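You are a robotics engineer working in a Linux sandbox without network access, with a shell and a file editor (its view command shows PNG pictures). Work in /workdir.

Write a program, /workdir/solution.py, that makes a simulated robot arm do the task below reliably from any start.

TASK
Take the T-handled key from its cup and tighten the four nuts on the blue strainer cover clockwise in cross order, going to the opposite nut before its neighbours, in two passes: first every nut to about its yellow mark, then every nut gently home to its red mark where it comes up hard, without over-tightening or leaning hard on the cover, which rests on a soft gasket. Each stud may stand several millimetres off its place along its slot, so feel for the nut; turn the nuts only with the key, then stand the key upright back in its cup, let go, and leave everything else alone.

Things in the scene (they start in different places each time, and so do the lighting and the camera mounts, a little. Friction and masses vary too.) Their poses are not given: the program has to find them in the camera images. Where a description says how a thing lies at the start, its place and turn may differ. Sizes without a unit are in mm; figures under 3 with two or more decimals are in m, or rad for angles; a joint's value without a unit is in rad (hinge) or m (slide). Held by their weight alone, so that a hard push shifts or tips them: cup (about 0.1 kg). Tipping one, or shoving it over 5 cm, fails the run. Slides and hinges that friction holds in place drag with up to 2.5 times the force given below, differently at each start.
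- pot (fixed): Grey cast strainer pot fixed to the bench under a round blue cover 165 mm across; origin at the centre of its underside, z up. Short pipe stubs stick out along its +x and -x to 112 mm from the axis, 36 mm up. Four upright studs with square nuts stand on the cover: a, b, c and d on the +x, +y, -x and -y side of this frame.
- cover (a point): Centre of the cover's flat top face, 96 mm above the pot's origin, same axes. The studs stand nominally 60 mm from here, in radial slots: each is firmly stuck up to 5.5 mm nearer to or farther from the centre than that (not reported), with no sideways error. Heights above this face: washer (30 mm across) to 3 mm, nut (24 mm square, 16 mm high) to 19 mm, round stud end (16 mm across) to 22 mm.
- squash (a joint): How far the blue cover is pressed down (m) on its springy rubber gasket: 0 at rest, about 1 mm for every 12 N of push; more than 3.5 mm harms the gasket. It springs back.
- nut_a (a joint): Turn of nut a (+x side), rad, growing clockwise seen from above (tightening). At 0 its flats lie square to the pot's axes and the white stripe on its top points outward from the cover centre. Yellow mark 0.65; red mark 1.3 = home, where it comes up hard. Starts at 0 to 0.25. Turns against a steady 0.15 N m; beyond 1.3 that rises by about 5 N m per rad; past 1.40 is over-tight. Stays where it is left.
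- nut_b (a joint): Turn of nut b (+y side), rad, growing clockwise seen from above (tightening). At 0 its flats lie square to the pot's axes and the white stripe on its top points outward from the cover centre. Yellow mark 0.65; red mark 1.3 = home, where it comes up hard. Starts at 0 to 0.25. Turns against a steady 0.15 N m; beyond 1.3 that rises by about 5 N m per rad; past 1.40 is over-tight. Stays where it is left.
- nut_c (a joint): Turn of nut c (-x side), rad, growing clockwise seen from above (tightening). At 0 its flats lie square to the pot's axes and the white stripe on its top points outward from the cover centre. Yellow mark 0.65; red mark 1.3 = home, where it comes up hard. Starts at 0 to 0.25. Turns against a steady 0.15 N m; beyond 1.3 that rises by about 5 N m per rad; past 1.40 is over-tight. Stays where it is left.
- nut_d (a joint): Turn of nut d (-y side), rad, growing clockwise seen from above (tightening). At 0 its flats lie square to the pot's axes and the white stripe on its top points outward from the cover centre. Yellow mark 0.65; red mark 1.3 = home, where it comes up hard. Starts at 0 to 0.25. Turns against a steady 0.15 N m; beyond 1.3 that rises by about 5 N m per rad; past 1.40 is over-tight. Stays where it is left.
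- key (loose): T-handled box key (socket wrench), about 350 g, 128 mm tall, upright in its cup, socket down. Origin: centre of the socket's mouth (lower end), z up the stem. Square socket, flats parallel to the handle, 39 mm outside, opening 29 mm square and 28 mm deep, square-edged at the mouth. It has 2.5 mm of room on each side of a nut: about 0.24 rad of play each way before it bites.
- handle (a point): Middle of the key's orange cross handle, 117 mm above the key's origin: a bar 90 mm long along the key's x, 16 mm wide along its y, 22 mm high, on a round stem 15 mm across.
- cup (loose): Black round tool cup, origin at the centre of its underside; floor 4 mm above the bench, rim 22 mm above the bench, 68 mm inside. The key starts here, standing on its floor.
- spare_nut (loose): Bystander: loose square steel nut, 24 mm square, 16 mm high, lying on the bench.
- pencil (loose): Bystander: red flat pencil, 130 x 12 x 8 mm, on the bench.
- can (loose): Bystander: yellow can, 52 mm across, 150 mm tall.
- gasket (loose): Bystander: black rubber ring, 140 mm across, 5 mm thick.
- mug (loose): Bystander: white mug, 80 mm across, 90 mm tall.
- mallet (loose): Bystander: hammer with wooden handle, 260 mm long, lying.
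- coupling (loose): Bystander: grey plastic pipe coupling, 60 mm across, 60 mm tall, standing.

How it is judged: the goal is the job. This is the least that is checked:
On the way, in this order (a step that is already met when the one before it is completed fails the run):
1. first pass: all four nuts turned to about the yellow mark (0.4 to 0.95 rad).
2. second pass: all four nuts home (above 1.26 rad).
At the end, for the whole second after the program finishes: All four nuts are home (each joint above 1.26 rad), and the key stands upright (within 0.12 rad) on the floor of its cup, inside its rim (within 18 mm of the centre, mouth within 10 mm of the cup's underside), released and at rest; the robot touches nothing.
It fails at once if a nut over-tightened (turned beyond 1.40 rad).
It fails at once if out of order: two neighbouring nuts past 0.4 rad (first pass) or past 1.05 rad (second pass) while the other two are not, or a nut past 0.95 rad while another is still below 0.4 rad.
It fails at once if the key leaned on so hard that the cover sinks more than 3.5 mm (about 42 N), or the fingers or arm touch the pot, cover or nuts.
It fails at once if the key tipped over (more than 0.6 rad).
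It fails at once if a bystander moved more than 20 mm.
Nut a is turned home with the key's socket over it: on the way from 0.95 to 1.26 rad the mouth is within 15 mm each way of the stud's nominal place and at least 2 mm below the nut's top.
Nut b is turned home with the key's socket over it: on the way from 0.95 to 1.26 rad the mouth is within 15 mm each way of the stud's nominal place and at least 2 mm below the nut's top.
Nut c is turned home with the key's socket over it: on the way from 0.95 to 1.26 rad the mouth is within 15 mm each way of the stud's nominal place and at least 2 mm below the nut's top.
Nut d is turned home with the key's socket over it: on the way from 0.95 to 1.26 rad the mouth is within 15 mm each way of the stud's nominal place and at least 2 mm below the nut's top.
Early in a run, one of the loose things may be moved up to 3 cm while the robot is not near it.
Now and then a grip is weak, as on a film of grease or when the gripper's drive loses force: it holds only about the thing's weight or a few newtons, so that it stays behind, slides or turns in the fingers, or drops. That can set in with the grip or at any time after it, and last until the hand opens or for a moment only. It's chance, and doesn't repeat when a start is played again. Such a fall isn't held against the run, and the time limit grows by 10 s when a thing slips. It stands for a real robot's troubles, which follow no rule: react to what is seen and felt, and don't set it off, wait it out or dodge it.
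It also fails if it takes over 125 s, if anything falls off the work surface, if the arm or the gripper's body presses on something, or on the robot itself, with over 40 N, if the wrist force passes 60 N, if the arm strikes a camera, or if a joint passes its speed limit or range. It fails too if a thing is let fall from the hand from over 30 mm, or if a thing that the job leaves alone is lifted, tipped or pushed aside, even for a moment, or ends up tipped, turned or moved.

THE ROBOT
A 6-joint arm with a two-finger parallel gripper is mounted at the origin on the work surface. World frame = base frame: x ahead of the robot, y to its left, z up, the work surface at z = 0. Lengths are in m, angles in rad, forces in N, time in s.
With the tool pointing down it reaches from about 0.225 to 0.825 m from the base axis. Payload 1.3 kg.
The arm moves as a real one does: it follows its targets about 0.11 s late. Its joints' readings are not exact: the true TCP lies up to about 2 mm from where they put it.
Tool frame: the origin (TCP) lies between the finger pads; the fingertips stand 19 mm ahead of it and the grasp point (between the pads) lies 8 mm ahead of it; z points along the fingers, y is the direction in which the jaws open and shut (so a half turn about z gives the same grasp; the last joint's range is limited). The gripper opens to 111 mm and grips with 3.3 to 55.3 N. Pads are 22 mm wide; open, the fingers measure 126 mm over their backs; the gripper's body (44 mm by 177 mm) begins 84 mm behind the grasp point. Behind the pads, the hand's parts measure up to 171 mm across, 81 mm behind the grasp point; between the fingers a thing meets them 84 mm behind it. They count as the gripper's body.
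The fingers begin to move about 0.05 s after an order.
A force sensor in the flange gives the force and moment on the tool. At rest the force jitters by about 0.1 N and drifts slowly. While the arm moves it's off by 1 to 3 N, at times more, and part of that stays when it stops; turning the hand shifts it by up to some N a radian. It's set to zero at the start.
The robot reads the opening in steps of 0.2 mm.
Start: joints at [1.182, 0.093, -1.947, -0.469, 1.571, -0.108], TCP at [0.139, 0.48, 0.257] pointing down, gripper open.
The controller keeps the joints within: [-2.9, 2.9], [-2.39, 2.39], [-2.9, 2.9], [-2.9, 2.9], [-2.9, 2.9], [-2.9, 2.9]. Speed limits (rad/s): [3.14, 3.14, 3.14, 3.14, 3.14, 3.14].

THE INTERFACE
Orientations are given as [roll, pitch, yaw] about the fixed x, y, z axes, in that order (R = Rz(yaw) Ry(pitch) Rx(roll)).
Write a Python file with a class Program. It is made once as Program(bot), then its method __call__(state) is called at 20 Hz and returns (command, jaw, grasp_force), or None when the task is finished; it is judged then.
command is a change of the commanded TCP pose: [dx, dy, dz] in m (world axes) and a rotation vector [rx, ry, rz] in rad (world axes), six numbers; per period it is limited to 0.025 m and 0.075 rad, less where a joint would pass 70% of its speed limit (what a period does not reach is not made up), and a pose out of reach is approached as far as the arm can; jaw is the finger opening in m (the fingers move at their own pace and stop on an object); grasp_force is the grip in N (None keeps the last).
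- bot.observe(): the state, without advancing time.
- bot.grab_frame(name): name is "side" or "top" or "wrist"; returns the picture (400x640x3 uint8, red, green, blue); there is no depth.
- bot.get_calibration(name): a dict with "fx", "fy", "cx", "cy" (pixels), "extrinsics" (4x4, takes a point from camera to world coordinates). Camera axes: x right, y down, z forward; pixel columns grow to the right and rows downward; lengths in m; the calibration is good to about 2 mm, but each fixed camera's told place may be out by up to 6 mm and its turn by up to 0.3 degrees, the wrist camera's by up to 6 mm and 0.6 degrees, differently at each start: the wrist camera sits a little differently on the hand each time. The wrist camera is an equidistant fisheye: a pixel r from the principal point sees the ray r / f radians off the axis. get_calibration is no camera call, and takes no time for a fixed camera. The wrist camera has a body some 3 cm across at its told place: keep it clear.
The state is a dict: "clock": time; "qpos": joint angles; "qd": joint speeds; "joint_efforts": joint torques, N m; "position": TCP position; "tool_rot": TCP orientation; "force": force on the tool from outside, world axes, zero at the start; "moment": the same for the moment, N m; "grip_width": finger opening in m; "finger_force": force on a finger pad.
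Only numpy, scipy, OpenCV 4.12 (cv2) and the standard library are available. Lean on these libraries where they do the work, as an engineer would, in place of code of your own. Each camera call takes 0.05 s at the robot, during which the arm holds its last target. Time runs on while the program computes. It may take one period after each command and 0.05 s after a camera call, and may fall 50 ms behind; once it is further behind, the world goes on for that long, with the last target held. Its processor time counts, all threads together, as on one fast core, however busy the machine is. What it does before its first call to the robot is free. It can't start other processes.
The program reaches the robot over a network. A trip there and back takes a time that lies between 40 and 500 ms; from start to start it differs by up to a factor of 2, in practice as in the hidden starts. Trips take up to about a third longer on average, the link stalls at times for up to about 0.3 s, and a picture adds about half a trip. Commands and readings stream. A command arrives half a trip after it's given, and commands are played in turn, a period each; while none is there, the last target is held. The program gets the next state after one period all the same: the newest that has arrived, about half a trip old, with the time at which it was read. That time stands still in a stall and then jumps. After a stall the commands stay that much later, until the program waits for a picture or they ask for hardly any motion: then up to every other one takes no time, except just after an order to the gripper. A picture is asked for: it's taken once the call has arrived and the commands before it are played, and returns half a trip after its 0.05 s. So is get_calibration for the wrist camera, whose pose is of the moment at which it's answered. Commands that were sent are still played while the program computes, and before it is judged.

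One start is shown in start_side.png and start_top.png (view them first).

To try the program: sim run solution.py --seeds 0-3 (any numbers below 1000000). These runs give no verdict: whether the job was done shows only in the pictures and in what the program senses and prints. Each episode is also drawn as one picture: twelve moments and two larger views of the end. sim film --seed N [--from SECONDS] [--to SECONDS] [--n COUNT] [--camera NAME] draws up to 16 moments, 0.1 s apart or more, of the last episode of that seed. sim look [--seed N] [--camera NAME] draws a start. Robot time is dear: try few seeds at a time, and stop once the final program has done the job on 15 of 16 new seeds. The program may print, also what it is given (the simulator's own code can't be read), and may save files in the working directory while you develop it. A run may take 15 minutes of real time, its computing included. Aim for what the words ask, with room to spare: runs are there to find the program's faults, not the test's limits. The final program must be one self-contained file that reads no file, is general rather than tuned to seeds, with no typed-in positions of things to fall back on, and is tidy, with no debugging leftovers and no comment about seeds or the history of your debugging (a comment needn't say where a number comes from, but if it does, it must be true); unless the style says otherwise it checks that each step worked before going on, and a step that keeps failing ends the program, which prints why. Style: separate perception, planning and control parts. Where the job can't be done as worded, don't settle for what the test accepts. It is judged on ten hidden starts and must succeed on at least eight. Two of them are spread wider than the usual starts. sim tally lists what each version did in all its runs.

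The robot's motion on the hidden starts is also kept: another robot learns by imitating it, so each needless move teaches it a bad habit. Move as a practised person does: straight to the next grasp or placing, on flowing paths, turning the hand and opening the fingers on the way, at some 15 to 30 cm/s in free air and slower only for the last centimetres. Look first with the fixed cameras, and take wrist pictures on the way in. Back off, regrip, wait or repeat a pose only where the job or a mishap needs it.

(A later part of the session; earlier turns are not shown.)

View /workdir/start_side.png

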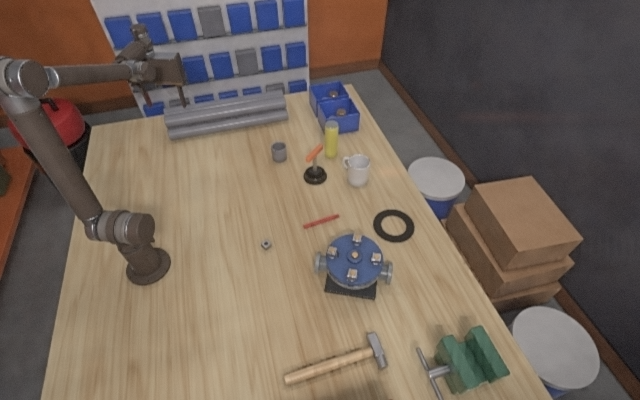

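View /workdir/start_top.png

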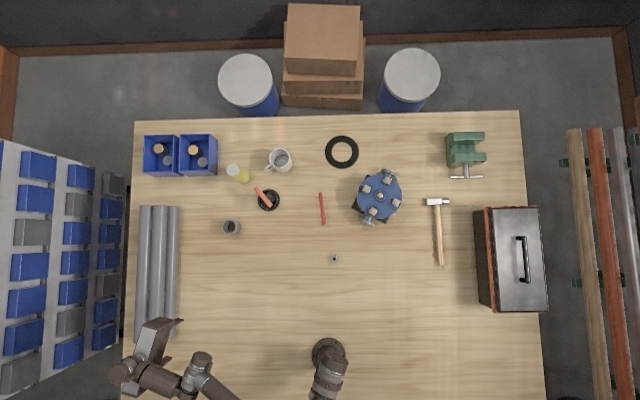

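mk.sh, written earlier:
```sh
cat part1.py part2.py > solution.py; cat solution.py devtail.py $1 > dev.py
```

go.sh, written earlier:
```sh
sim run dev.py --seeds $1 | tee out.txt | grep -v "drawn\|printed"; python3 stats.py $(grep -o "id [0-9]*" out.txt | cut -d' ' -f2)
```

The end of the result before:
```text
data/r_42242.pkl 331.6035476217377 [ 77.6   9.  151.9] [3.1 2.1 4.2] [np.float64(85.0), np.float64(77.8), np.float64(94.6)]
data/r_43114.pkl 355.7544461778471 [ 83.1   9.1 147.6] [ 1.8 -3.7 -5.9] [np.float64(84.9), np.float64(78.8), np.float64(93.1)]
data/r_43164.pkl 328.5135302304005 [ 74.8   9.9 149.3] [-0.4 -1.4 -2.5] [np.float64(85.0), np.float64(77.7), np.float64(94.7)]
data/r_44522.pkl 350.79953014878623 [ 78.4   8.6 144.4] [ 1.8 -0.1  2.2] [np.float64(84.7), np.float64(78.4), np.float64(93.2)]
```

```bash
cd /workdir; python3 - <<'E'
from ed import Ed
rep=Ed('part1.py')
rep("LAG = 0.27 ","LAG = 0.28 ")
rep("QUARTER = ","BODY_EDGE = np.array([0.022, 0.0, 0.0849])        # of the gripper's body, as the wrist camera sees it\nQUARTER = ")
rep('''        """Correct the camera's mount from where the open fingertips appear."""
        outlines = [finger_outline(side, self.opening) for side in (-1, 1)]
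        self.fit(lambda rough: [self.trace("hand", joined(*outlines), (16, 16) if rough else (0, 0), 3.5)])
''','''        """Correct the camera's mount from where the open fingertips and the gripper's body appear."""
        fingers = joined(*(finger_outline(side, self.opening) for side in (-1, 1)))
        self.fit(lambda rough: [self.trace("hand", fingers, (18 * rough, 18 * rough), 3.5)])
        body = line(BODY_EDGE - [0, 0.012, 0], BODY_EDGE + [0, 0.012, 0], 8)
        self.fit(lambda rough: [self.trace("hand", body, (0, 22 * rough), sigma=1.5)])
''')
rep("calibrate_on_fingers","calibrate_on_hand")
rep('''        clear[2:315, 2:-2] = 1                    # the gripper's body fills the rows below
''','''        clear[2:int(self.body_row()) - 20, 2:-2] = 1
''')
rep('''    def eye(self, body):''','''    def body_row(self):
        """The row below which the gripper's body fills the picture."""
        return self.pixels("hand", BODY_EDGE)[1]

    def eye(self, body):''')
rep('''        if body not in ("hand", "key"):
            keep = self.is_clear(pixels)
''','''        if body != "hand":
            keep = pixels[:, 1] < self.body_row() - 5 if body == "key" else self.is_clear(pixels)
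''')
rep.between("    def held_key_has_slid","    def refind",'''    def held_key_has_slid(self):
        """Whether the rear end of what shows of the handle is off its place in the picture."""
        points, tangents = handle_outline(self.eye("key"), True)
        rear = (abs(tangents[:, 1]) > 0.5) & (points[:, 0] < 0)
        pixels, normals = self.drawn("key", points[rear], tangents[rear])
        pixels[:, 1] = np.minimum(pixels[:, 1], self.body_row())
        return abs(self.picture.align(pixels, normals, 0, 25, ORANGE)[1]) > 2

''')
rep('''                moved = apply(pose(key[:3], key[3:] + [0, pitch, 0]), points) + slides[:, None]
                row += np.sqrt(self.picture.contrast(self.pixels("hand", moved), normals, tint)).mean(1)
''','''                pixels = self.pixels("hand", apply(pose(key[:3], key[3:] + [0, pitch, 0]), points) + slides[:, None])
                pixels[..., 1] = np.minimum(pixels[..., 1], self.body_row())
                row += np.sqrt(self.picture.contrast(pixels, normals, tint)).mean(1)
''')
rep("- 40.0 * abs(slides[:, 0])","- abs(slides) @ [80.0, 0.0, 10.0]")
rep=Ed('part2.py')
rep("calibrate_on_fingers","calibrate_on_hand")
rep("firm, most = 0.10, 0.25 ","firm, most = 0.10, 0.22 ")
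rep("while settling on `centre`.","while settling on centre().")
rep("(centre - self.place[:3])","(centre() - self.place[:3])")
rep("self.arm.turn_to(self.axis(nut) + SEATED_Z * UP, ","self.arm.turn_to(partial(self.axis, nut, SEATED_Z), ")
rep("centre, yaw = self.axis(nut) + SEATED_Z * UP, ","centre, yaw = partial(self.axis, nut, SEATED_Z), ")
rep('''    def axis(self, nut):
        return self.scene.stud(nut) + self.nudge[nut]''','''    def axis(self, nut, z=0.0):
        """The point of a nut's axis at height z."""
        return np.append(self.scene.stud(nut)[:2] + self.nudge[nut], z)''')
rep("np.zeros((4, 3))  ","np.zeros((4, 2))  ")
rep("self.nudge[nut, :2]","self.nudge[nut]")
rep("np.append(self.axis(nut) + SEATED_Z * UP, ","np.append(self.axis(nut, SEATED_Z), ")
rep('''                mouth = self.axis(nut)
                yield from self.stand_key(mouth + WASHER_Z * UP, ''','''                mouth = self.axis(nut, WASHER_Z)
                yield from self.stand_key(mouth, ''')
rep=Ed('part1.py')
rep("from collections import Counter, deque, namedtuple\n","from collections import Counter, deque, namedtuple\nfrom functools import partial\n")
E
sh mk.sh
cat > t3.py <<'E'
# replay perception on logged runs
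import pickle,glob,sys
from solution import *
np.set_printoptions(precision=1,suppress=True,linewidth=200)
rng=np.random.default_rng(1); errs=[]
for f in sorted(glob.glob('data/r_*')):
    log,pics,cal,lens,told=pickle.load(open(f,'rb'))
    if len(pics)<3: continue
    x=pics[0][4][0]; sc=Scene(told,x[12:14],x[15]); near=pics[1][4][0][20:23]*[1,1,0]+[0,0,.121]
    def B(p): sc.begin(Picture(p[1],lens,True),hand_pose(p[2]),p[2]['grip_width'])
    B(pics[1]); sc.calibrate_on_hand(); sc.see_standing_key(near,.08,.001,.003); sc.see_cup(sc.key[:3,3],10); print(f,'mount',sc.x[:6]*1e3,sc.x[20:23]*1e3)
    sc.take_key(hand_pose(next(l[1] for l in log if l[1]['finger_force']>30)))
    for k,p in enumerate(pics[2:]):
        if not .014<p[2]['grip_width']<.017: continue
        B(p); sl=sc.held_key_has_slid()
        if 'cover' in p[3]: seen=sc.see_cover(k==0); print('   ',sl,'mount',sc.x[:6]*1e3,'key',sc.x[20:26]*1e3,'pot',sc.x[12:20]*1e3,seen)
        elif sl: print('    slid!')
        x0,c0=sc.x.copy(),sc.covariance.copy()
        for d in (np.zeros(6),np.r_[rng.uniform(-.002,.002),0,rng.uniform(.004,.015),0,rng.uniform(-.08,.08),0]):
            sc.x[20:26]+=d; sc.refind_held_key(); m=lambda k:apply(pose(*k.reshape(2,3)),-HANDLE_Z*UP); e=(m(sc.x[20:26])-m(x0[20:26]))*1e3; errs.append(e)
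            if abs(e).max()>2: print('    refind',d*1e3,e)
            sc.x,sc.covariance=x0.copy(),c0.copy()
print(len(errs),np.std(errs,0))
E
python3 t3.py
```

```text
data/r_42242.pkl mount [-0.5  2.2 -5.5  3.4  0.1  3.6] [ 487.5 -212.3  120.6]
    False mount [-0.6  2.3 -5.5  4.   0.3  3.6] key [ 0.8 -0.  -3.  -0.4  1.1  0. ] pot [ 525.8  235.2   -0.2 -505.4    4.7   -3.5    1.3    2.4] [0, 1, 2, 3]
    False mount [-0.7  2.2 -5.5  3.5  1.2  4. ] key [ 0.9 -0.  -3.   0.4  0.7  0.3] pot [ 526.   234.7   -0.3 -505.8    4.7   -3.5    1.4    2.4] [0, 1, 2]
    refind [  1.8   0.    7.4   0.  -12.3   0. ] [1.1 0.1 3.4]
    refind [0. 0. 0. 0. 0. 0.] [-7.9  0.  -2. ]
    refind [1.3 0.  8.5 0.  7.9 0. ] [-6.3 -0.   3.4]
data/r_43114.pkl mount [-1.3 -4.3 -3.2  2.3 -1.6 -5.1] [ 602.6 -168.8  121.3]
    False mount [-0.8 -4.4 -3.4  1.5 -4.6 -5.9] key [-0.9  0.1 -3.3 -0.9 -1.7 -1.1] pot [532.8 145.3  -0.9   7.3   2.1  -1.1  -3.5  -1.6] [0, 1, 2, 3]
    False mount [-0.8 -4.6 -3.5  0.4 -5.  -6.2] key [-1.1  0.  -3.4 -1.4 -3.  -1.5] pot [532.9 145.3  -0.6   7.8   2.1  -1.   -3.5  -1.7] [0, 1, 3]
    False mount [-0.6 -4.6 -3.5  0.5 -5.7 -6.4] key [-1.1  0.  -3.3 -1.9 -3.3 -1.9] pot [533.1 145.3  -0.5   8.2   2.1  -1.1  -3.5  -1.6] [0, 1, 3]
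data/r_43164.pkl mount [-1.8  4.  -2.7 -1.6 -1.8 -2.5] [573.9 120.1 121. ]
    False mount [-1.4  4.  -2.8 -1.7 -3.8 -2.9] key [-0.3  0.  -3.3 -1.4 -0.3 -0.4] pot [ 525.3 -135.8   -0.3 -103.6    0.1    2.1   -4.8    0.7] [0, 1, 2, 3]
    refind [-1.2  0.   6.9  0.  40.1  0. ] [-0.3 -0.  -2.6]
    False mount [-1.6  4.1 -2.7 -0.8 -2.9 -3.2] key [-0.2  0.  -3.2 -0.8  1.4 -0.7] pot [ 525.6 -135.6   -0.4 -102.6    0.1    2.1   -4.7    0.7] [0, 1, 3]
    refind [0. 0. 0. 0. 0. 0.] [-16.3   0.    0.3]
    refind [ 1.8  0.  12.   0.   6.6  0. ] [-15.3  -0.1   3.8]
data/r_44522.pkl mount [-0.5 -0.6  0.9  2.5 -0.4  2. ] [412.8  65.5 120.8]
    False mount [-0.4 -0.5  0.9  2.7 -0.9  2.6] key [ 1.1  0.  -3.  -0.9 -0.8  0.8] pot [ 548.7 -158.6   -0.1  459.3    2.     2.3   -2.    -5.3] [0, 1, 2, 3]
    False mount [-0.5 -0.6  0.8  2.  -0.1  2.4] key [ 1.   0.1 -3.1 -0.1 -1.7  0.3] pot [ 548.3 -158.9   -0.1  460.     1.9    2.4   -2.    -5.4] [0, 1, 3]
24 [4.6 0.1 1.5]
```

```bash
cd /workdir; python3 - <<'E'
from ed import Ed
rep=Ed('part1.py')
rep.between("    def refind_held_key","    def trace_handle",'''    def refind_held_key(self, slid, swing):
        """Search for how far the key has slid, and swung (up to `swing`), in the fingers, and start from there."""
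        outlines = [(handle_outline(self.eye("key"), True), ORANGE, 25.0),
                    (joined(socket_front(SOCKET_HEIGHT - HANDLE_Z), socket_front(-HANDLE_Z)), None, 6.0)]
        slides = np.stack(np.meshgrid(np.arange(-3, 4), 0, np.arange(-22, 13)), -1).reshape(-1, 3) / 1000
        slides = slides if slid else np.zeros((1, 3))
        pitches = np.arange(-swing, swing + 1e-6, 0.01)
        key = self.x[self.KEY]
        scores = -1.5 * abs(pitches)[:, None] - abs(slides) @ [15.0, 0.0, 2.0]
        for (points, tangents), tint, clear_edge in outlines:
            _, normals = self.drawn("key", points, tangents)
            for row, pitch in zip(scores, pitches):
                pixels = self.pixels("hand", apply(pose(key[:3], key[3:] + [0, pitch, 0]), points) + slides[:, None])
                pixels[..., 1] = np.minimum(pixels[..., 1], self.body_row())
                row += np.tanh(self.picture.contrast(pixels, normals, tint) / clear_edge).mean(1) * (1 if tint is None else 3)
        pitch, slide = np.unravel_index(scores.argmax(), scores.shape)
        self.reset(self.KEY, key + [*slides[slide], 0, pitches[pitch], 0],
                   [0.0015, 0.0003, 0.002 if slid else 0.0007, 0.003, 0.01, 0.004])
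        self.fit(self.trace_held_key)
        self.mark_clear()

''')
rep=Ed('part2.py')
rep.between("    def check_key_in_hand","    def look_at_cover",'''    def check_key_in_hand(self):
        slid = self.scene.held_key_has_slid()
        if slid or self.doubt:
            self.scene.refind_held_key(slid, max(self.doubt, 0.04))
            self.steer_key()
        self.doubt = 0.0

''')
rep("self.doubt = False                        # whether the key may have moved in the fingers","self.doubt = 0.0                          # how far the key may have swung in the fingers")
rep("        self.doubt = True\n","        self.doubt = 0.05\n")
rep("True, not first","True, 0.0 if first else 0.05")
rep("self.nudge[nut], self.doubt = 0.0, True","self.nudge[nut], self.doubt = 0.0, 0.12")
rep("stop=self.doubt)","stop=self.doubt > 0)")
rep=Ed('devtail.py')
rep("def _c(s):","def _c(s,*k):");rep("_ck(s);","_ck(s,*k);")
rep=Ed('t3.py')
rep("for d in (np.zeros(6),np.r_[rng.uniform(-.002,.002),0,rng.uniform(.004,.015),0,rng.uniform(-.08,.08),0]):","for d,sl,sw in ((np.zeros(6),False,.05),(np.zeros(6),False,.12),(np.r_[0,0,0,0,rng.uniform(-.1,.1),0],False,.12),(np.r_[rng.uniform(-.001,.001),0,rng.uniform(.004,.015),0,rng.uniform(-.04,.04),0],True,.05)):")
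rep("sc.refind_held_key()","sc.refind_held_key(sl,sw)")
rep("print('    refind',","print('    refind',p[3][-6:],sl,sw,")
E
sh mk.sh; python3 t3.py | grep -v mount
```

```text
    refind y_back False 0.12 [0. 0. 0. 0. 0. 0.] [-7.  -0.   0.3]
    refind y_back False 0.12 [0.  0.  0.  0.  9.9 0. ] [-7.  -0.   0.3]
    refind y_back True 0.05 [-0.9  0.  12.3  0.   3.1  0. ] [-6.7 -0.   0.7]
    refind y_back False 0.12 [0. 0. 0. 0. 0. 0.] [-9.5 -0.   0.5]
    refind y_back False 0.12 [ 0.   0.   0.   0.  24.7  0. ] [-9.8 -0.   0.4]
    refind y_back True 0.05 [ 0.6  0.  10.7  0.  33.4  0. ] [-9.3 -0.1  2. ]
48 [2.8 0.1 0.4]
```

```bash
cd /workdir; python3 -c "
import pickle,cv2,numpy as np
r=[]
for i in ('42242','43164'):
    pics=pickle.load(open(f'data/r_{i}.pkl','rb'))[1]
    for k in (2,3,-2): r.append(cv2.resize((255*(pics[k][1][160:260,300:350,::-1]/255)**.6).astype(np.uint8),None,fx=6,fy=6,interpolation=cv2.INTER_CUBIC))
cv2.imwrite('m.png',np.hstack(r))"
```

View /workdir/m.png

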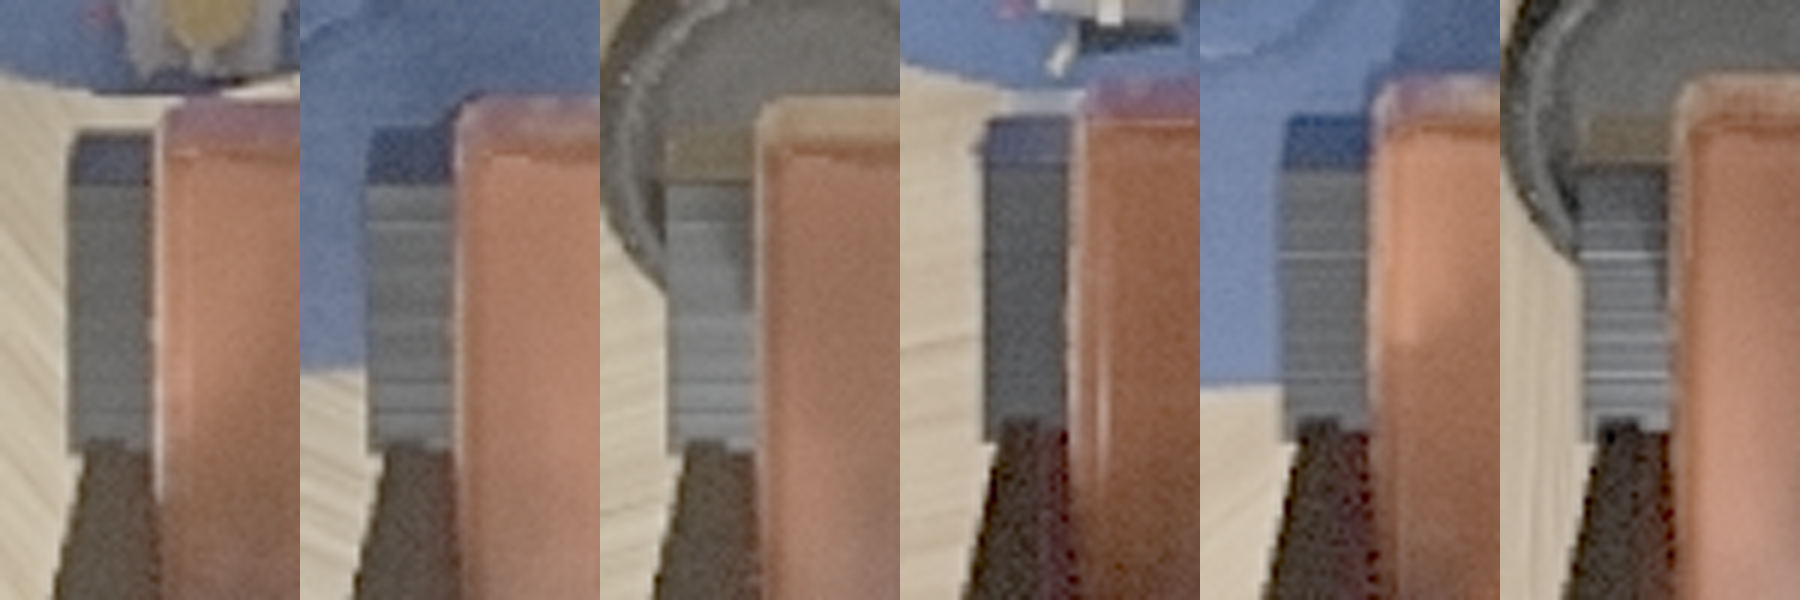

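```bash
cd /workdir; python3 - <<'E'
from ed import Ed
rep=Ed('part1.py')
rep('''        outlines = [(handle_outline(self.eye("key"), True), ORANGE, 25.0),
                    (joined(socket_front(SOCKET_HEIGHT - HANDLE_Z), socket_front(-HANDLE_Z)), None, 6.0)]''',
'''        outlines = [(handle_outline(self.eye("key"), True), ORANGE / 25, 3.0),
                    (joined(socket_front(SOCKET_HEIGHT - HANDLE_Z), socket_front(-HANDLE_Z)), BRASS_TO_BLUE / 6, 1.0)]''')
rep("tint, clear_edge in outlines","tint, weight in outlines")
rep("np.tanh(self.picture.contrast(pixels, normals, tint) / clear_edge).mean(1) * (1 if tint is None else 3)","weight * np.tanh(self.picture.contrast(pixels, normals, tint)).mean(1)")
E
cat > inj1.py <<'E'
def inject(s,st,r,n):
    """dev only: weak drive during pickup, a first-pass turn, and a second-pass turn; wrong aim at two nuts"""
    if r is None: return r
    d=s.__dict__.setdefault('inj',{'weak':False,'done':set()}); tag='/'.join(n)
    def once(k,c):
        if c and k not in d['done']: d['done'].add(k); print('inject',k,'%.1f'%st['clock']); return True
    if r[1]>.03: d['weak']=False
    if once('lift','view_nut' in tag): d['weak']=True
    if once('turn1',len(s.yellow)==1 and 'turn_to' in tag and s.key_yaw(0)-s.arm.place[3]>.6): d['weak']=True
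    if once('aim',len(s.yellow)==3 and 'move_over' in tag): s.nudge[s.order[3]]+=(.003,.004)
    if once('turn2',len(s.home)==1 and 'turn_until' in tag and s.key_yaw(0)-s.arm.place[3]>1.45): d['weak']=True
    if once('aim2',len(s.home)==3 and 'move_over' in tag): s.nudge[s.order[3]]+=(-.005,.0)
    return (r[0],r[1],3.3 if d['weak'] else r[2])
E
sh mk.sh inj1.py; python3 t3.py | grep -v mount; sh go.sh 6
```

```text
    refind _cover True 0.05 [ 0.9  0.   5.6  0.  35.9  0. ] [-0.9  0.  -2. ]
    refind _cover False 0.12 [ 0.   0.   0.   0.  92.3  0. ] [ 2. -0.  0.]
48 [0.7 0.1 0.4]
seed 6: ran (7.77 s, 0.2 s of it while the program computed)
  peaks (forces smoothed over 0.04 s; joint_speed as a share of its limit): {'wrist_N': 1.25, 'joint_speed': 0.22}
    stopped: no upright key in sight
    id 45852 t 5.75
1 run
45852 T 5.8 pics 4 trip~0.32 cupshift [0. 0.] potshift [0. 0.]
```

```bash
cd /workdir; python3 show.py 45852;python3 -c "
import pickle,cv2,numpy as np
from solution import *
pics=pickle.load(open('data/r_45852.pkl','rb'))[1]
cv2.imwrite('m.png',np.vstack([np.hstack([p[1][...,::-1] for p in pics[:2]]),np.hstack([cv2.cvtColor(is_orange(p[1].astype(float)).astype(np.uint8)*255,cv2.COLOR_GRAY2BGR) for p in pics[:2]])]))"
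```

View /workdir/m.png

```text
0.7 ain/run/survey mnt [0. 0. 0. 0. 0. 0.] jit [0. 0. 0.] pot [ 476.   126.     0.  -161.3    0.     0.     0.     0. ] key [  601.8    29.7   121.      0.      0.  -2842.3] cup [0. 0.] 0.12 0.12 0.12 0.12
4.8 _key/fetch_key mnt [-8.8 -6.7 -4.8 16.2 -3.6  7.2] jit [-0. -0. -0.] pot [ 476.   126.     0.  -161.3    0.     0.     0.     0. ] key [  601.8    29.7   121.      0.      0.  -2842.3] cup [0. 0.] 0.12 0.12 0.12 0.12
5.5 _key/fetch_key mnt [-8.8 -5.3 -7.4 24.2 -4.5 10.3] jit [0. 0. 0.] pot [ 476.   126.     0.  -161.3    0.     0.     0.     0. ] key [  601.8    29.7   121.      0.      0.  -2842.3] cup [0. 0.] 0.12 0.12 0.12 0.12
6.3 _key/fetch_key mnt [-8.8 -5.2 -7.9 24.9 -5.3 10.9] jit [-0.  0.  0.] pot [ 476.   126.     0.  -161.3    0.     0.     0.     0. ] key [  601.8    29.7   121.      0.      0.  -2842.3] cup [0. 0.] 0.12 0.12 0.12 0.12
0.0 with_key/fetch_key/glide; 4.0 with_key/fetch_key/look/hold; 5.8 ;
```

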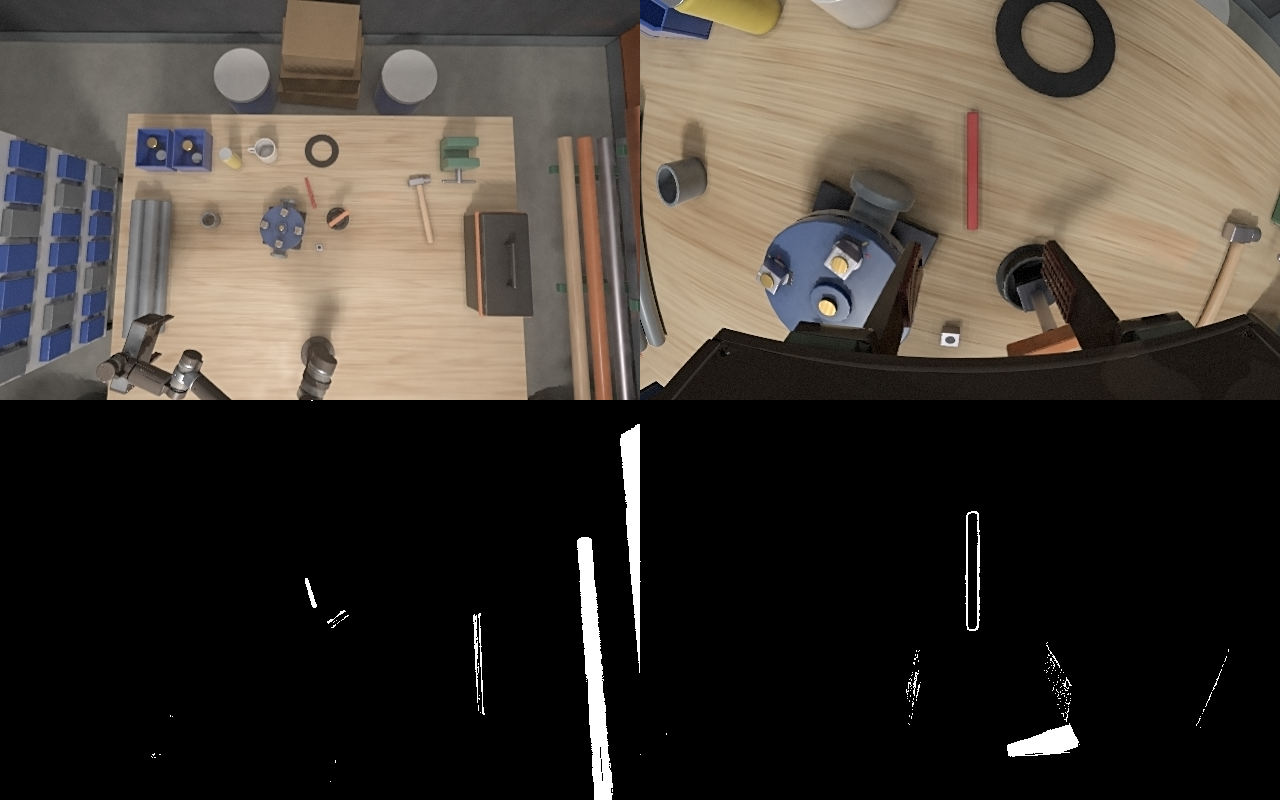

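```bash
cd /workdir; python3 - <<'E'
from ed import Ed
rep=Ed('part1.py')
rep.between("def is_orange","def find_cover",'''def redness(rgb):
    return (rgb[..., 0] - rgb[..., 1]) / (rgb[..., 0] + rgb[..., 1] + 30)


def stand_out(values, inside, around):
    """At every place, the mean of `values` over the mask `inside` less that over the mask `around`."""
    return cv2.filter2D(values.astype(np.float32), -1, inside / inside.sum() - around / around.sum())


def best_discs(values, points, step, radius, gap, ring, count=1):
    """Centres of the discs that stand out most from the ring around them, each with its score."""
    n = int((radius + gap + ring) / step)
    distance = np.hypot(*np.mgrid[-n:n + 1, -n:n + 1]) * step
    response = stand_out(values, distance < radius, abs(distance - radius - gap - ring / 2) < ring / 2)
    response, points = response[n:-n, n:-n].ravel(), points[n:-n, n:-n].reshape(-1, 3)
    discs = []
    for _ in range(count):
        discs.append((points[response.argmax()], response.max()))
        response = np.where(abs(points - discs[-1][0]).max(1) > radius, response, -np.inf)
    return discs


''')
rep("centre, score = best_disc(blue, points, step, COVER_R, 0.003, 0.014)","(centre, score), = best_discs(blue, points, step, COVER_R, 0.003, 0.014)")
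rep("centre, score = best_disc(np.clip(-blueness(rgb), 0.05, 0.3), points, step, STUD_R, 0.0005, 0.003)","(centre, score), = best_discs(np.clip(-blueness(rgb), 0.05, 0.3), points, step, STUD_R, 0.0005, 0.003)")
rep.between("def find_handle","\n\n# ----",'''def find_handle(picture, camera, near, reach):
    """Score, middle and direction of the best orange bar whose middle is level with `near`, roughly."""
    step, n = 0.002, 28
    rgb, points = picture.plan_view(camera, near + 0.008 * UP, reach + n * step, step)
    values = redness(rgb)
    wood = np.median(values[rgb[..., 0] >= np.median(rgb[..., 0])])
    values = np.clip(values - wood, 0.0, 0.07) / 0.07      # capped, so that the thin red pencil scores less
    grid = np.stack(np.meshgrid(*[np.arange(-n, n + 1) * step] * 2), -1)
    bars = []
    for yaw in np.arange(36) * np.pi / 36:
        outside = (abs(grid @ pose(0, yaw * UP)[:2, :2]) - HANDLE_HALF[:2]).max(-1)
        response = stand_out(values, outside < 0, abs(outside - 0.006) < 0.004)[n:-n, n:-n]
        bars.append((response.max(), points[n:-n, n:-n].reshape(-1, 3)[response.argmax()] - 0.008 * UP, yaw))
    return max(bars, key=lambda bar: bar[0])


def find_key_in_cup(picture, camera, near, reach):
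    """Middle and direction of the handle that stands above a dark cup, roughly."""
    step = 0.003
    rgb, points = picture.plan_view(camera, [*near, CUP_RIM], reach, step)
    keys = []
    for cup, darkness in best_discs(-np.log(rgb[..., 1] + 20), points, step, CUP_R, 0.002, 0.012, count=6):
        score, middle, yaw = find_handle(picture, camera, np.r_[cup[:2], CUP_FLOOR + HANDLE_Z], 0.016)
        if score > 0.15 and darkness > 0.15:
            keys.append((score * darkness, middle, yaw))
    return max(keys, key=lambda key: key[0])[1:] if keys else None
''')
rep('''        found = find_handle(self.picture, self.frame("camera"), near + 0.008 * UP, reach)
        if found is None:
            return False
        middle, yaw = found
        yaw = nearest_turn(yaw, 0.0, np.pi)
''','''        score, middle, yaw = find_handle(self.picture, self.frame("camera"), near, reach)
        if score < 0.35:
            return False
        yaw = nearest_turn(yaw, 0.0, np.pi)
''')
rep("[*middle[:2], near[2], 0, 0, yaw]","[*middle, 0, 0, yaw]")
rep=Ed('part2.py')
rep.between("    def survey","    def look(",'''    def survey(self):
        """Find the cover and the key from afar, and calibrate the wrist camera over the clear bench."""
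        self.lens = self.bot.get_calibration("wrist")
        told_mount = np.linalg.inv(hand_pose(self.bot.observe())) @ self.lens["extrinsics"]
        for name in ("top", "side", "top"):
            calibration = self.bot.get_calibration(name)
            picture, camera = Picture(self.bot.grab_frame(name), calibration, False), calibration["extrinsics"]
            cover = find_cover(picture, camera, REACH_MIDDLE, REACH_HALF)
            handle = find_key_in_cup(picture, camera, REACH_MIDDLE, REACH_HALF)
            if cover and handle:
                break
        else:
            raise Failure("the fixed cameras do not show both the cover and the key")
        self.scene = Scene(told_mount, *cover)
        self.scene.leave_key(*handle)
        self.take_picture()
        self.scene.calibrate_on_hand()

    def take_picture(self):
        picture = Picture(self.bot.grab_frame("wrist"), self.lens, True)
        self.arm.read(self.bot.observe())
        self.scene.begin(picture, hand_pose(self.arm.state), self.arm.state["grip_width"])

''')
rep.between("    def look(","    def check_key_in",'''    def look(self, settle):
        yield from self.arm.hold(settle)
        self.take_picture()

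''')
rep.between("    def fetch_key","        arm.jaw = 0.045",'''    def find_key(self, first):
        """Move over the standing key and see it; if it is not there, look from higher up."""
        arm, scene = self.arm, self.scene
        near = scene.key[:3, 3]
        x, y, z, yaw = arm.place
        if first:
            yaw = grasp_yaw(near, yaw_of(scene.key), yaw)
            way = [(*near[:2], near[2] + 0.11, yaw, FAST)]
        else:
            way = [(x, y, max(z, near[2] + 0.07), yaw, HOP)]
        height = 0.07
        for _ in range(4):
            yield from arm.glide([*way, (*near[:2], near[2] + height, yaw, FAST)])
            yield from self.look(0.15)
            way = []
            if not scene.see_standing_key(near, height - 0.02, *((0.001, 0.003) if first else (0.01, 0.03))):
                height = min(height + 0.06, 0.19)
            elif height > 0.07:
                near, height = scene.key[:3, 3], 0.07
                yaw = grasp_yaw(near, yaw_of(scene.key), yaw)
            else:
                return
        raise Failure("no upright key in sight")

    def fetch_key(self):
        arm, scene = self.arm, self.scene
        first = self.slips == 0
        arm.jaw = 0.07
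        yield from self.find_key(first)
        x, y, z = scene.key[:3, 3]
        if first and not scene.see_cup([x, y], 10):
            scene.x[Scene.CUP] = x, y
        yaw = nearest_turn(yaw_of(scene.key), arm.place[3], np.pi)
''')
E
sh mk.sh; cat > t4.py <<'E'
import pickle,glob,time
from solution import *
import solution
np.set_printoptions(precision=1,suppress=True,linewidth=200)
for i in (0,1):
    d=pickle.load(open(f'data/p0_{i}.pkl','rb')); H=hand_pose(d['s']); sc=Scene(np.linalg.inv(H)@d['wrist'][1]['extrinsics'],[0,0],0); sc.leave_key([.5,0,.12],0)
    sc.begin(Picture(*d['wrist'],True),H,d['s']['grip_width']); sc.calibrate_on_hand(); print(sc.x[:6]*1e3)
    for n in ('top','side'):
        P=Picture(*d[n],False); c=d[n][1]['extrinsics']; print(n,find_cover(P,c,REACH_MIDDLE,REACH_HALF)[0]*1e3,find_key_in_cup(P,c,REACH_MIDDLE,REACH_HALF)[0]*1e3)
cal=d['top'][1]; out=[]
fh=solution.find_handle; L=[]
def f(*a): r=fh(*a); L.append(r[0]); return r
solution.find_handle=f
for i in list(range(1,7))+list(range(9,33))+list(range(33,63)):
    im=cv2.imread(f'pics/look_{i}.png'); P=Picture(im[...,::-1],cal,False); c=cal['extrinsics']; t=time.process_time(); L.clear()
    cv=find_cover(P,c,REACH_MIDDLE,REACH_HALF); k=find_key_in_cup(P,c,REACH_MIDDLE,REACH_HALF)
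    print(i,'%.2f'%(time.process_time()-t),' '.join('%.2f'%v for v in L),cv is not None,k is not None, '%.0f'%(1e3*np.linalg.norm(cv[0][:2]-k[0][:2])))
    if k: p=P.project(c,np.array([k[0]+s*.045*heading(k[1])+.008*UP for s in(-1,1)])).round().astype(int); cv2.line(im,tuple(p[0]),tuple(p[1]),(0,255,0))
    for j in range(4): cv2.circle(im,tuple(P.project(c,cv[0]+.06*heading(cv[1]+j*QUARTER)+.02*UP).round().astype(int)),1,(0,0,255),-1)
    out.append(im[140:290,190:450])
cv2.imwrite('m.png',np.vstack([np.hstack(out[i:i+6]) for i in range(0,60,6)]))
E
for s in $(seq 34 63); do sim look --seed $s --camera top >/dev/null; done; python3 t4.py
```

View /workdir/m.png

```text
[ 3.2 -2.3 -0.7  4.3  1.7  0.6]
top [ 452. -286.   96.] [616. 294. 121.]
side [ 458. -304.   96.] [613. 261. 121.]
[-2.1 -3.4 -0.1  3.6 -0.4  3.7]
top [476.  42.  96.] [ 485. -142.  121.]
side [470.  32.  96.] [ 474. -150.  121.]
1 0.73 0.55 0.01 0.03 0.04 0.04 0.05 True True 592
2 0.69 0.54 0.08 0.06 0.05 0.02 0.04 True True 302
3 0.64 0.56 0.02 0.01 0.06 0.19 0.04 True True 250
4 0.62 0.54 0.02 0.05 0.05 0.03 0.05 True True 425
5 0.64 0.52 0.04 0.03 0.05 0.04 0.01 True True 250
6 0.74 0.48 0.16 0.02 0.05 0.03 0.04 True True 197
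9 0.76 0.50 0.03 0.06 0.03 0.02 0.06 True True 281
10 0.76 0.56 0.03 0.13 0.03 0.03 0.01 True True 376
11 0.74 0.52 0.05 0.00 0.06 0.01 0.04 True True 485
12 0.77 0.49 0.06 0.09 0.02 0.03 0.00 True True 247
13 0.75 0.53 0.01 0.29 0.04 0.03 0.03 True True 273
14 0.75 0.57 0.02 0.03 0.07 0.01 0.01 True True 605
15 0.74 0.55 0.06 0.04 0.02 0.03 0.06 True True 469
16 0.76 0.48 0.02 0.03 0.02 0.03 0.02 True True 364
17 0.70 0.56 0.01 0.04 0.04 0.02 0.04 True True 398
Traceback (most recent call last):
  File "/workdir/t4.py", line 17, in <module>
    print(i,'%.2f'%(time.process_time()-t),' '.join('%.2f'%v for v in L),cv is not None,k is not None, '%.0f'%(1e3*np.linalg.norm(cv[0][:2]-k[0][:2])))
                                                                                                                                  ~~^^^
TypeError: 'NoneType' object is not subscriptable
```

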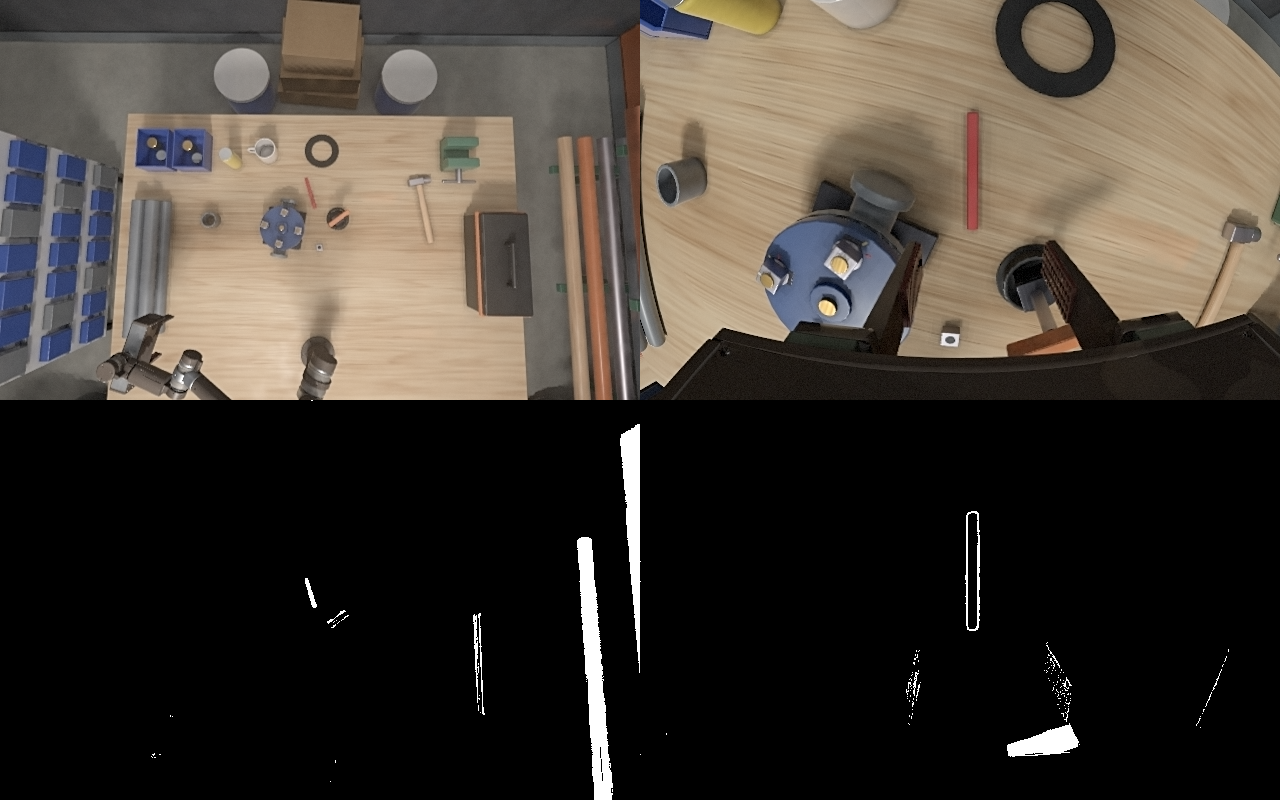

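```bash
cd /workdir; cat > v.py <<'E'
import pickle
from solution import *
cal=pickle.load(open('data/p0_1.pkl','rb'))['top'][1]; c=cal['extrinsics']
im=cv2.imread('pics/look_18.png'); P=Picture(im[...,::-1],cal,False)
rgb,points=P.plan_view(c,[.52,0,CUP_RIM],.45,.003)
for cup,d in best_discs(-np.log(rgb[...,1]+20),points,.003,CUP_R,.002,.012,8): print(cup,d,find_handle(P,c,np.r_[cup[:2],.121],.016))
a=im[190:290,250:350]; r=redness(a[...,::-1].astype(float)); print(np.median(r),r.max())
cv2.imwrite('m.png',cv2.resize(np.hstack([a,cv2.cvtColor(np.clip(r*1000,0,255).astype(np.uint8),cv2.COLOR_GRAY2BGR)]),None,fx=6,fy=6))
E
python3 v.py
```

View /workdir/m.png

```text
[0.442 0.093 0.022] 0.5204838 (np.float32(0.5412484), array([0.442, 0.089, 0.121]), np.float64(2.792526803190927))
[0.406 0.396 0.022] 0.26372862 (np.float32(0.028950313), array([0.39 , 0.41 , 0.121]), np.float64(0.2617993877991494))
[ 0.37  -0.15   0.022] 0.22859754 (np.float32(0.025519965), array([ 0.354, -0.142,  0.121]), np.float64(2.0943951023931953))
[ 0.451 -0.171  0.022] 0.22389105 (np.float32(0.01356277), array([ 0.467, -0.181,  0.121]), np.float64(1.1344640137963142))
[ 0.826 -0.036  0.022] 0.21825618 (np.float32(0.028053714), array([ 0.81 , -0.026,  0.121]), np.float64(0.7853981633974483))
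[0.829 0.021 0.022] 0.20796815 (np.float32(0.026651474), array([0.813, 0.007, 0.121]), np.float64(1.4835298641951802))
[ 0.781 -0.051  0.022] 0.19727628 (np.float32(0.039962657), array([ 0.793, -0.041,  0.121]), np.float64(0.7853981633974483))
[0.763 0.039 0.022] 0.18347962 (np.float32(0.04889819), array([0.753, 0.049, 0.121]), np.float64(0.0))
0.04884318766066838 0.19047619047619047
```

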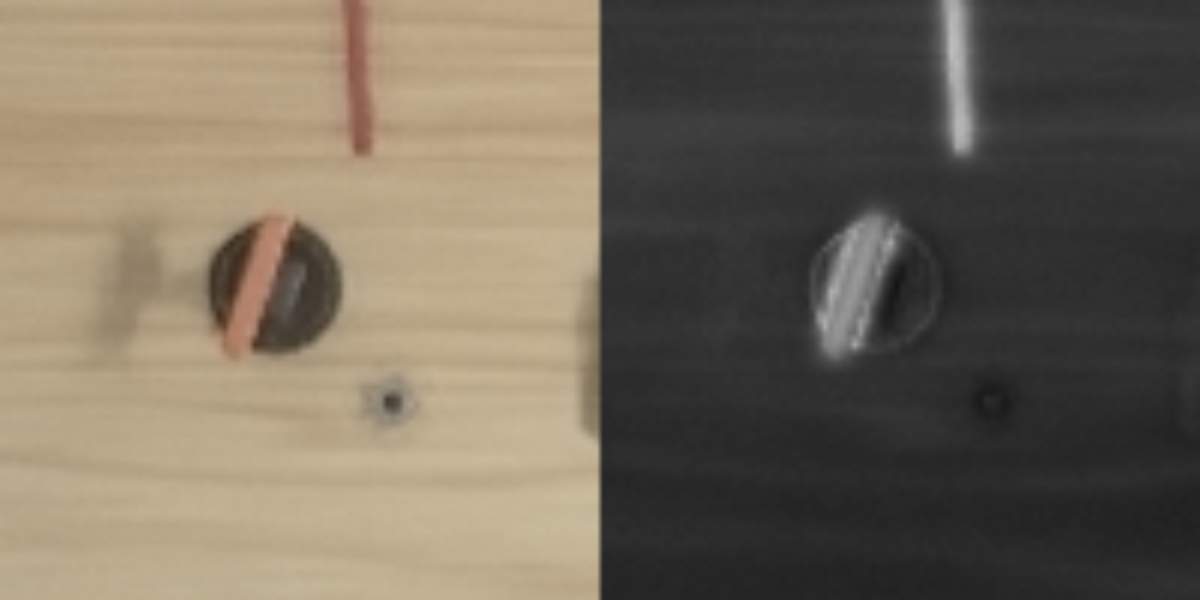

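```bash
cd /workdir; python3 - <<'E'
from ed import Ed
rep=Ed('part1.py')
rep.between("    blue = blueness(rgb) > 0.1","\n\ndef find_handle",'''    (centre, score), = best_discs(np.clip(blueness(rgb), -0.05, 0.12), points, step, COVER_R, 0.003, 0.014)
    if score < 0.05:
        return None
    rgb, points = picture.plan_view(camera, [*centre[:2], NUT_Z - 0.004], COVER_R, step)
    offset = (points - centre) @ [1, 1j, 0]
    ring = abs(abs(offset) - STUD_RING) < 0.012
    not_blue = np.maximum(np.median(blueness(rgb[ring])) - blueness(rgb[ring]), 0.0)
    return centre, np.angle(not_blue @ np.exp(4j * np.angle(offset[ring]))) / 4
''')
rep.between("    keys = []","\n\n# ----",'''    for cup, _ in best_discs(-np.log(rgb[..., 1] + 20), points, step, CUP_R, 0.002, 0.012, count=6):
        score, middle, yaw = find_handle(picture, camera, np.r_[cup[:2], CUP_FLOOR + HANDLE_Z], 0.016)
        if score > 0.33:
            return middle, yaw
    return None
''')
rep("0.0, 0.07) / 0.07 ","0.0, 0.08) / 0.08 ")
rep=Ed('t4.py')
rep("solution.find_handle=f","""solution.find_handle=f
bd=solution.best_discs
def g(*a,**k): r=bd(*a,**k); L.extend(x[1] for x in r[:2]); return r
solution.best_discs=g""")
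E
sh mk.sh; python3 t4.py | paste - - 
```

View /workdir/m.png

```text
[ 3.2 -2.3 -0.7  4.3  1.7  0.6]	top [ 450. -284.   96.] [614. 294. 121.]
side [ 458. -304.   96.] [613. 265. 121.]	[-2.1 -3.4 -0.1  3.6 -0.4  3.7]
top [476.  44.  96.] [ 485. -142.  121.]	side [468.  34.  96.] [ 472. -150.  121.]
1 0.18 0.13 0.71 0.38 0.56 True True 587	2 0.19 0.13 0.79 0.48 0.55 True True 317
3 0.19 0.13 0.59 0.43 0.54 True True 251	4 0.19 0.13 0.67 0.39 0.55 True True 427
5 0.19 0.13 0.73 0.35 0.54 True True 252	6 0.13 0.11 0.39 0.19 0.43 True True 205
9 0.16 0.13 0.50 0.26 0.51 True True 286	10 0.16 0.13 0.75 0.32 0.57 True True 379
11 0.14 0.13 0.61 0.25 0.51 True True 481	12 0.19 0.12 0.42 0.28 0.44 True True 240
13 0.19 0.13 0.65 0.31 0.54 True True 273	14 0.18 0.11 0.44 0.23 0.55 True True 360
15 0.19 0.13 0.73 0.29 0.55 True True 479	16 0.17 0.12 0.48 0.34 0.50 True True 369
17 0.18 0.13 0.73 0.33 0.57 True True 394	18 0.15 0.11 0.52 0.26 0.52 True True 332
19 0.17 0.12 0.65 0.25 0.51 True True 259	20 0.14 0.12 0.50 0.24 0.53 True True 263
21 0.18 0.13 0.62 0.33 0.55 True True 251	22 0.18 0.13 0.72 0.27 0.56 True True 249
23 0.17 0.13 0.45 0.41 0.45 True True 304	24 0.17 0.12 0.49 0.18 0.56 True True 329
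25 0.20 0.13 0.47 0.28 0.50 True True 376	26 0.17 0.13 0.63 0.33 0.57 True True 239
27 0.15 0.13 0.78 0.24 0.53 True True 404	28 0.17 0.13 0.71 0.45 0.51 True True 325
29 0.15 0.13 0.58 0.21 0.59 True True 446	30 0.15 0.13 0.66 0.26 0.51 True True 273
31 0.16 0.13 0.57 0.49 0.54 True True 437	32 0.19 0.13 0.77 0.27 0.51 True True 192
33 0.18 0.10 0.43 0.25 0.44 True True 353	34 0.17 0.11 0.35 0.25 0.51 True True 506
35 0.16 0.13 0.50 0.23 0.54 True True 509	36 0.17 0.13 0.68 0.40 0.54 True True 277
37 0.19 0.13 0.56 0.28 0.56 True True 469	38 0.19 0.13 0.64 0.35 0.53 True True 273
39 0.20 0.12 0.53 0.36 0.57 True True 250	40 0.19 0.05 0.54 0.21 0.52 True True 710
41 0.19 0.11 0.44 0.24 0.51 True True 304	42 0.19 0.13 0.66 0.30 0.52 True True 219
43 0.19 0.13 0.67 0.28 0.51 True True 168	44 0.18 0.13 0.67 0.42 0.54 True True 159
45 0.17 0.13 0.58 0.32 0.53 True True 292	46 0.17 0.13 0.69 0.35 0.52 True True 413
47 0.17 0.13 0.72 0.44 0.56 True True 435	48 0.17 0.12 0.52 0.33 0.53 True True 289
49 0.17 0.13 0.63 0.25 0.60 True True 338	50 0.17 0.13 0.77 0.46 0.52 True True 268
51 0.17 0.13 0.67 0.30 0.50 True True 454	52 0.16 0.12 0.61 0.26 0.52 True True 368
53 0.17 0.13 0.36 0.32 0.51 True True 227	54 0.17 0.13 0.73 0.24 0.57 True True 392
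55 0.16 0.13 0.68 0.29 0.55 True True 326	56 0.14 0.13 0.60 0.32 0.53 True True 381
57 0.14 0.10 0.49 0.28 0.52 True True 186	58 0.15 0.14 0.47 0.25 0.47 True True 289
59 0.15 0.11 0.48 0.20 0.54 True True 238	60 0.16 0.13 0.71 0.30 0.51 True True 301
61 0.16 0.13 0.81 0.24 0.54 True True 426	62 0.15 0.13 0.41 0.21 0.46 True True 309
```

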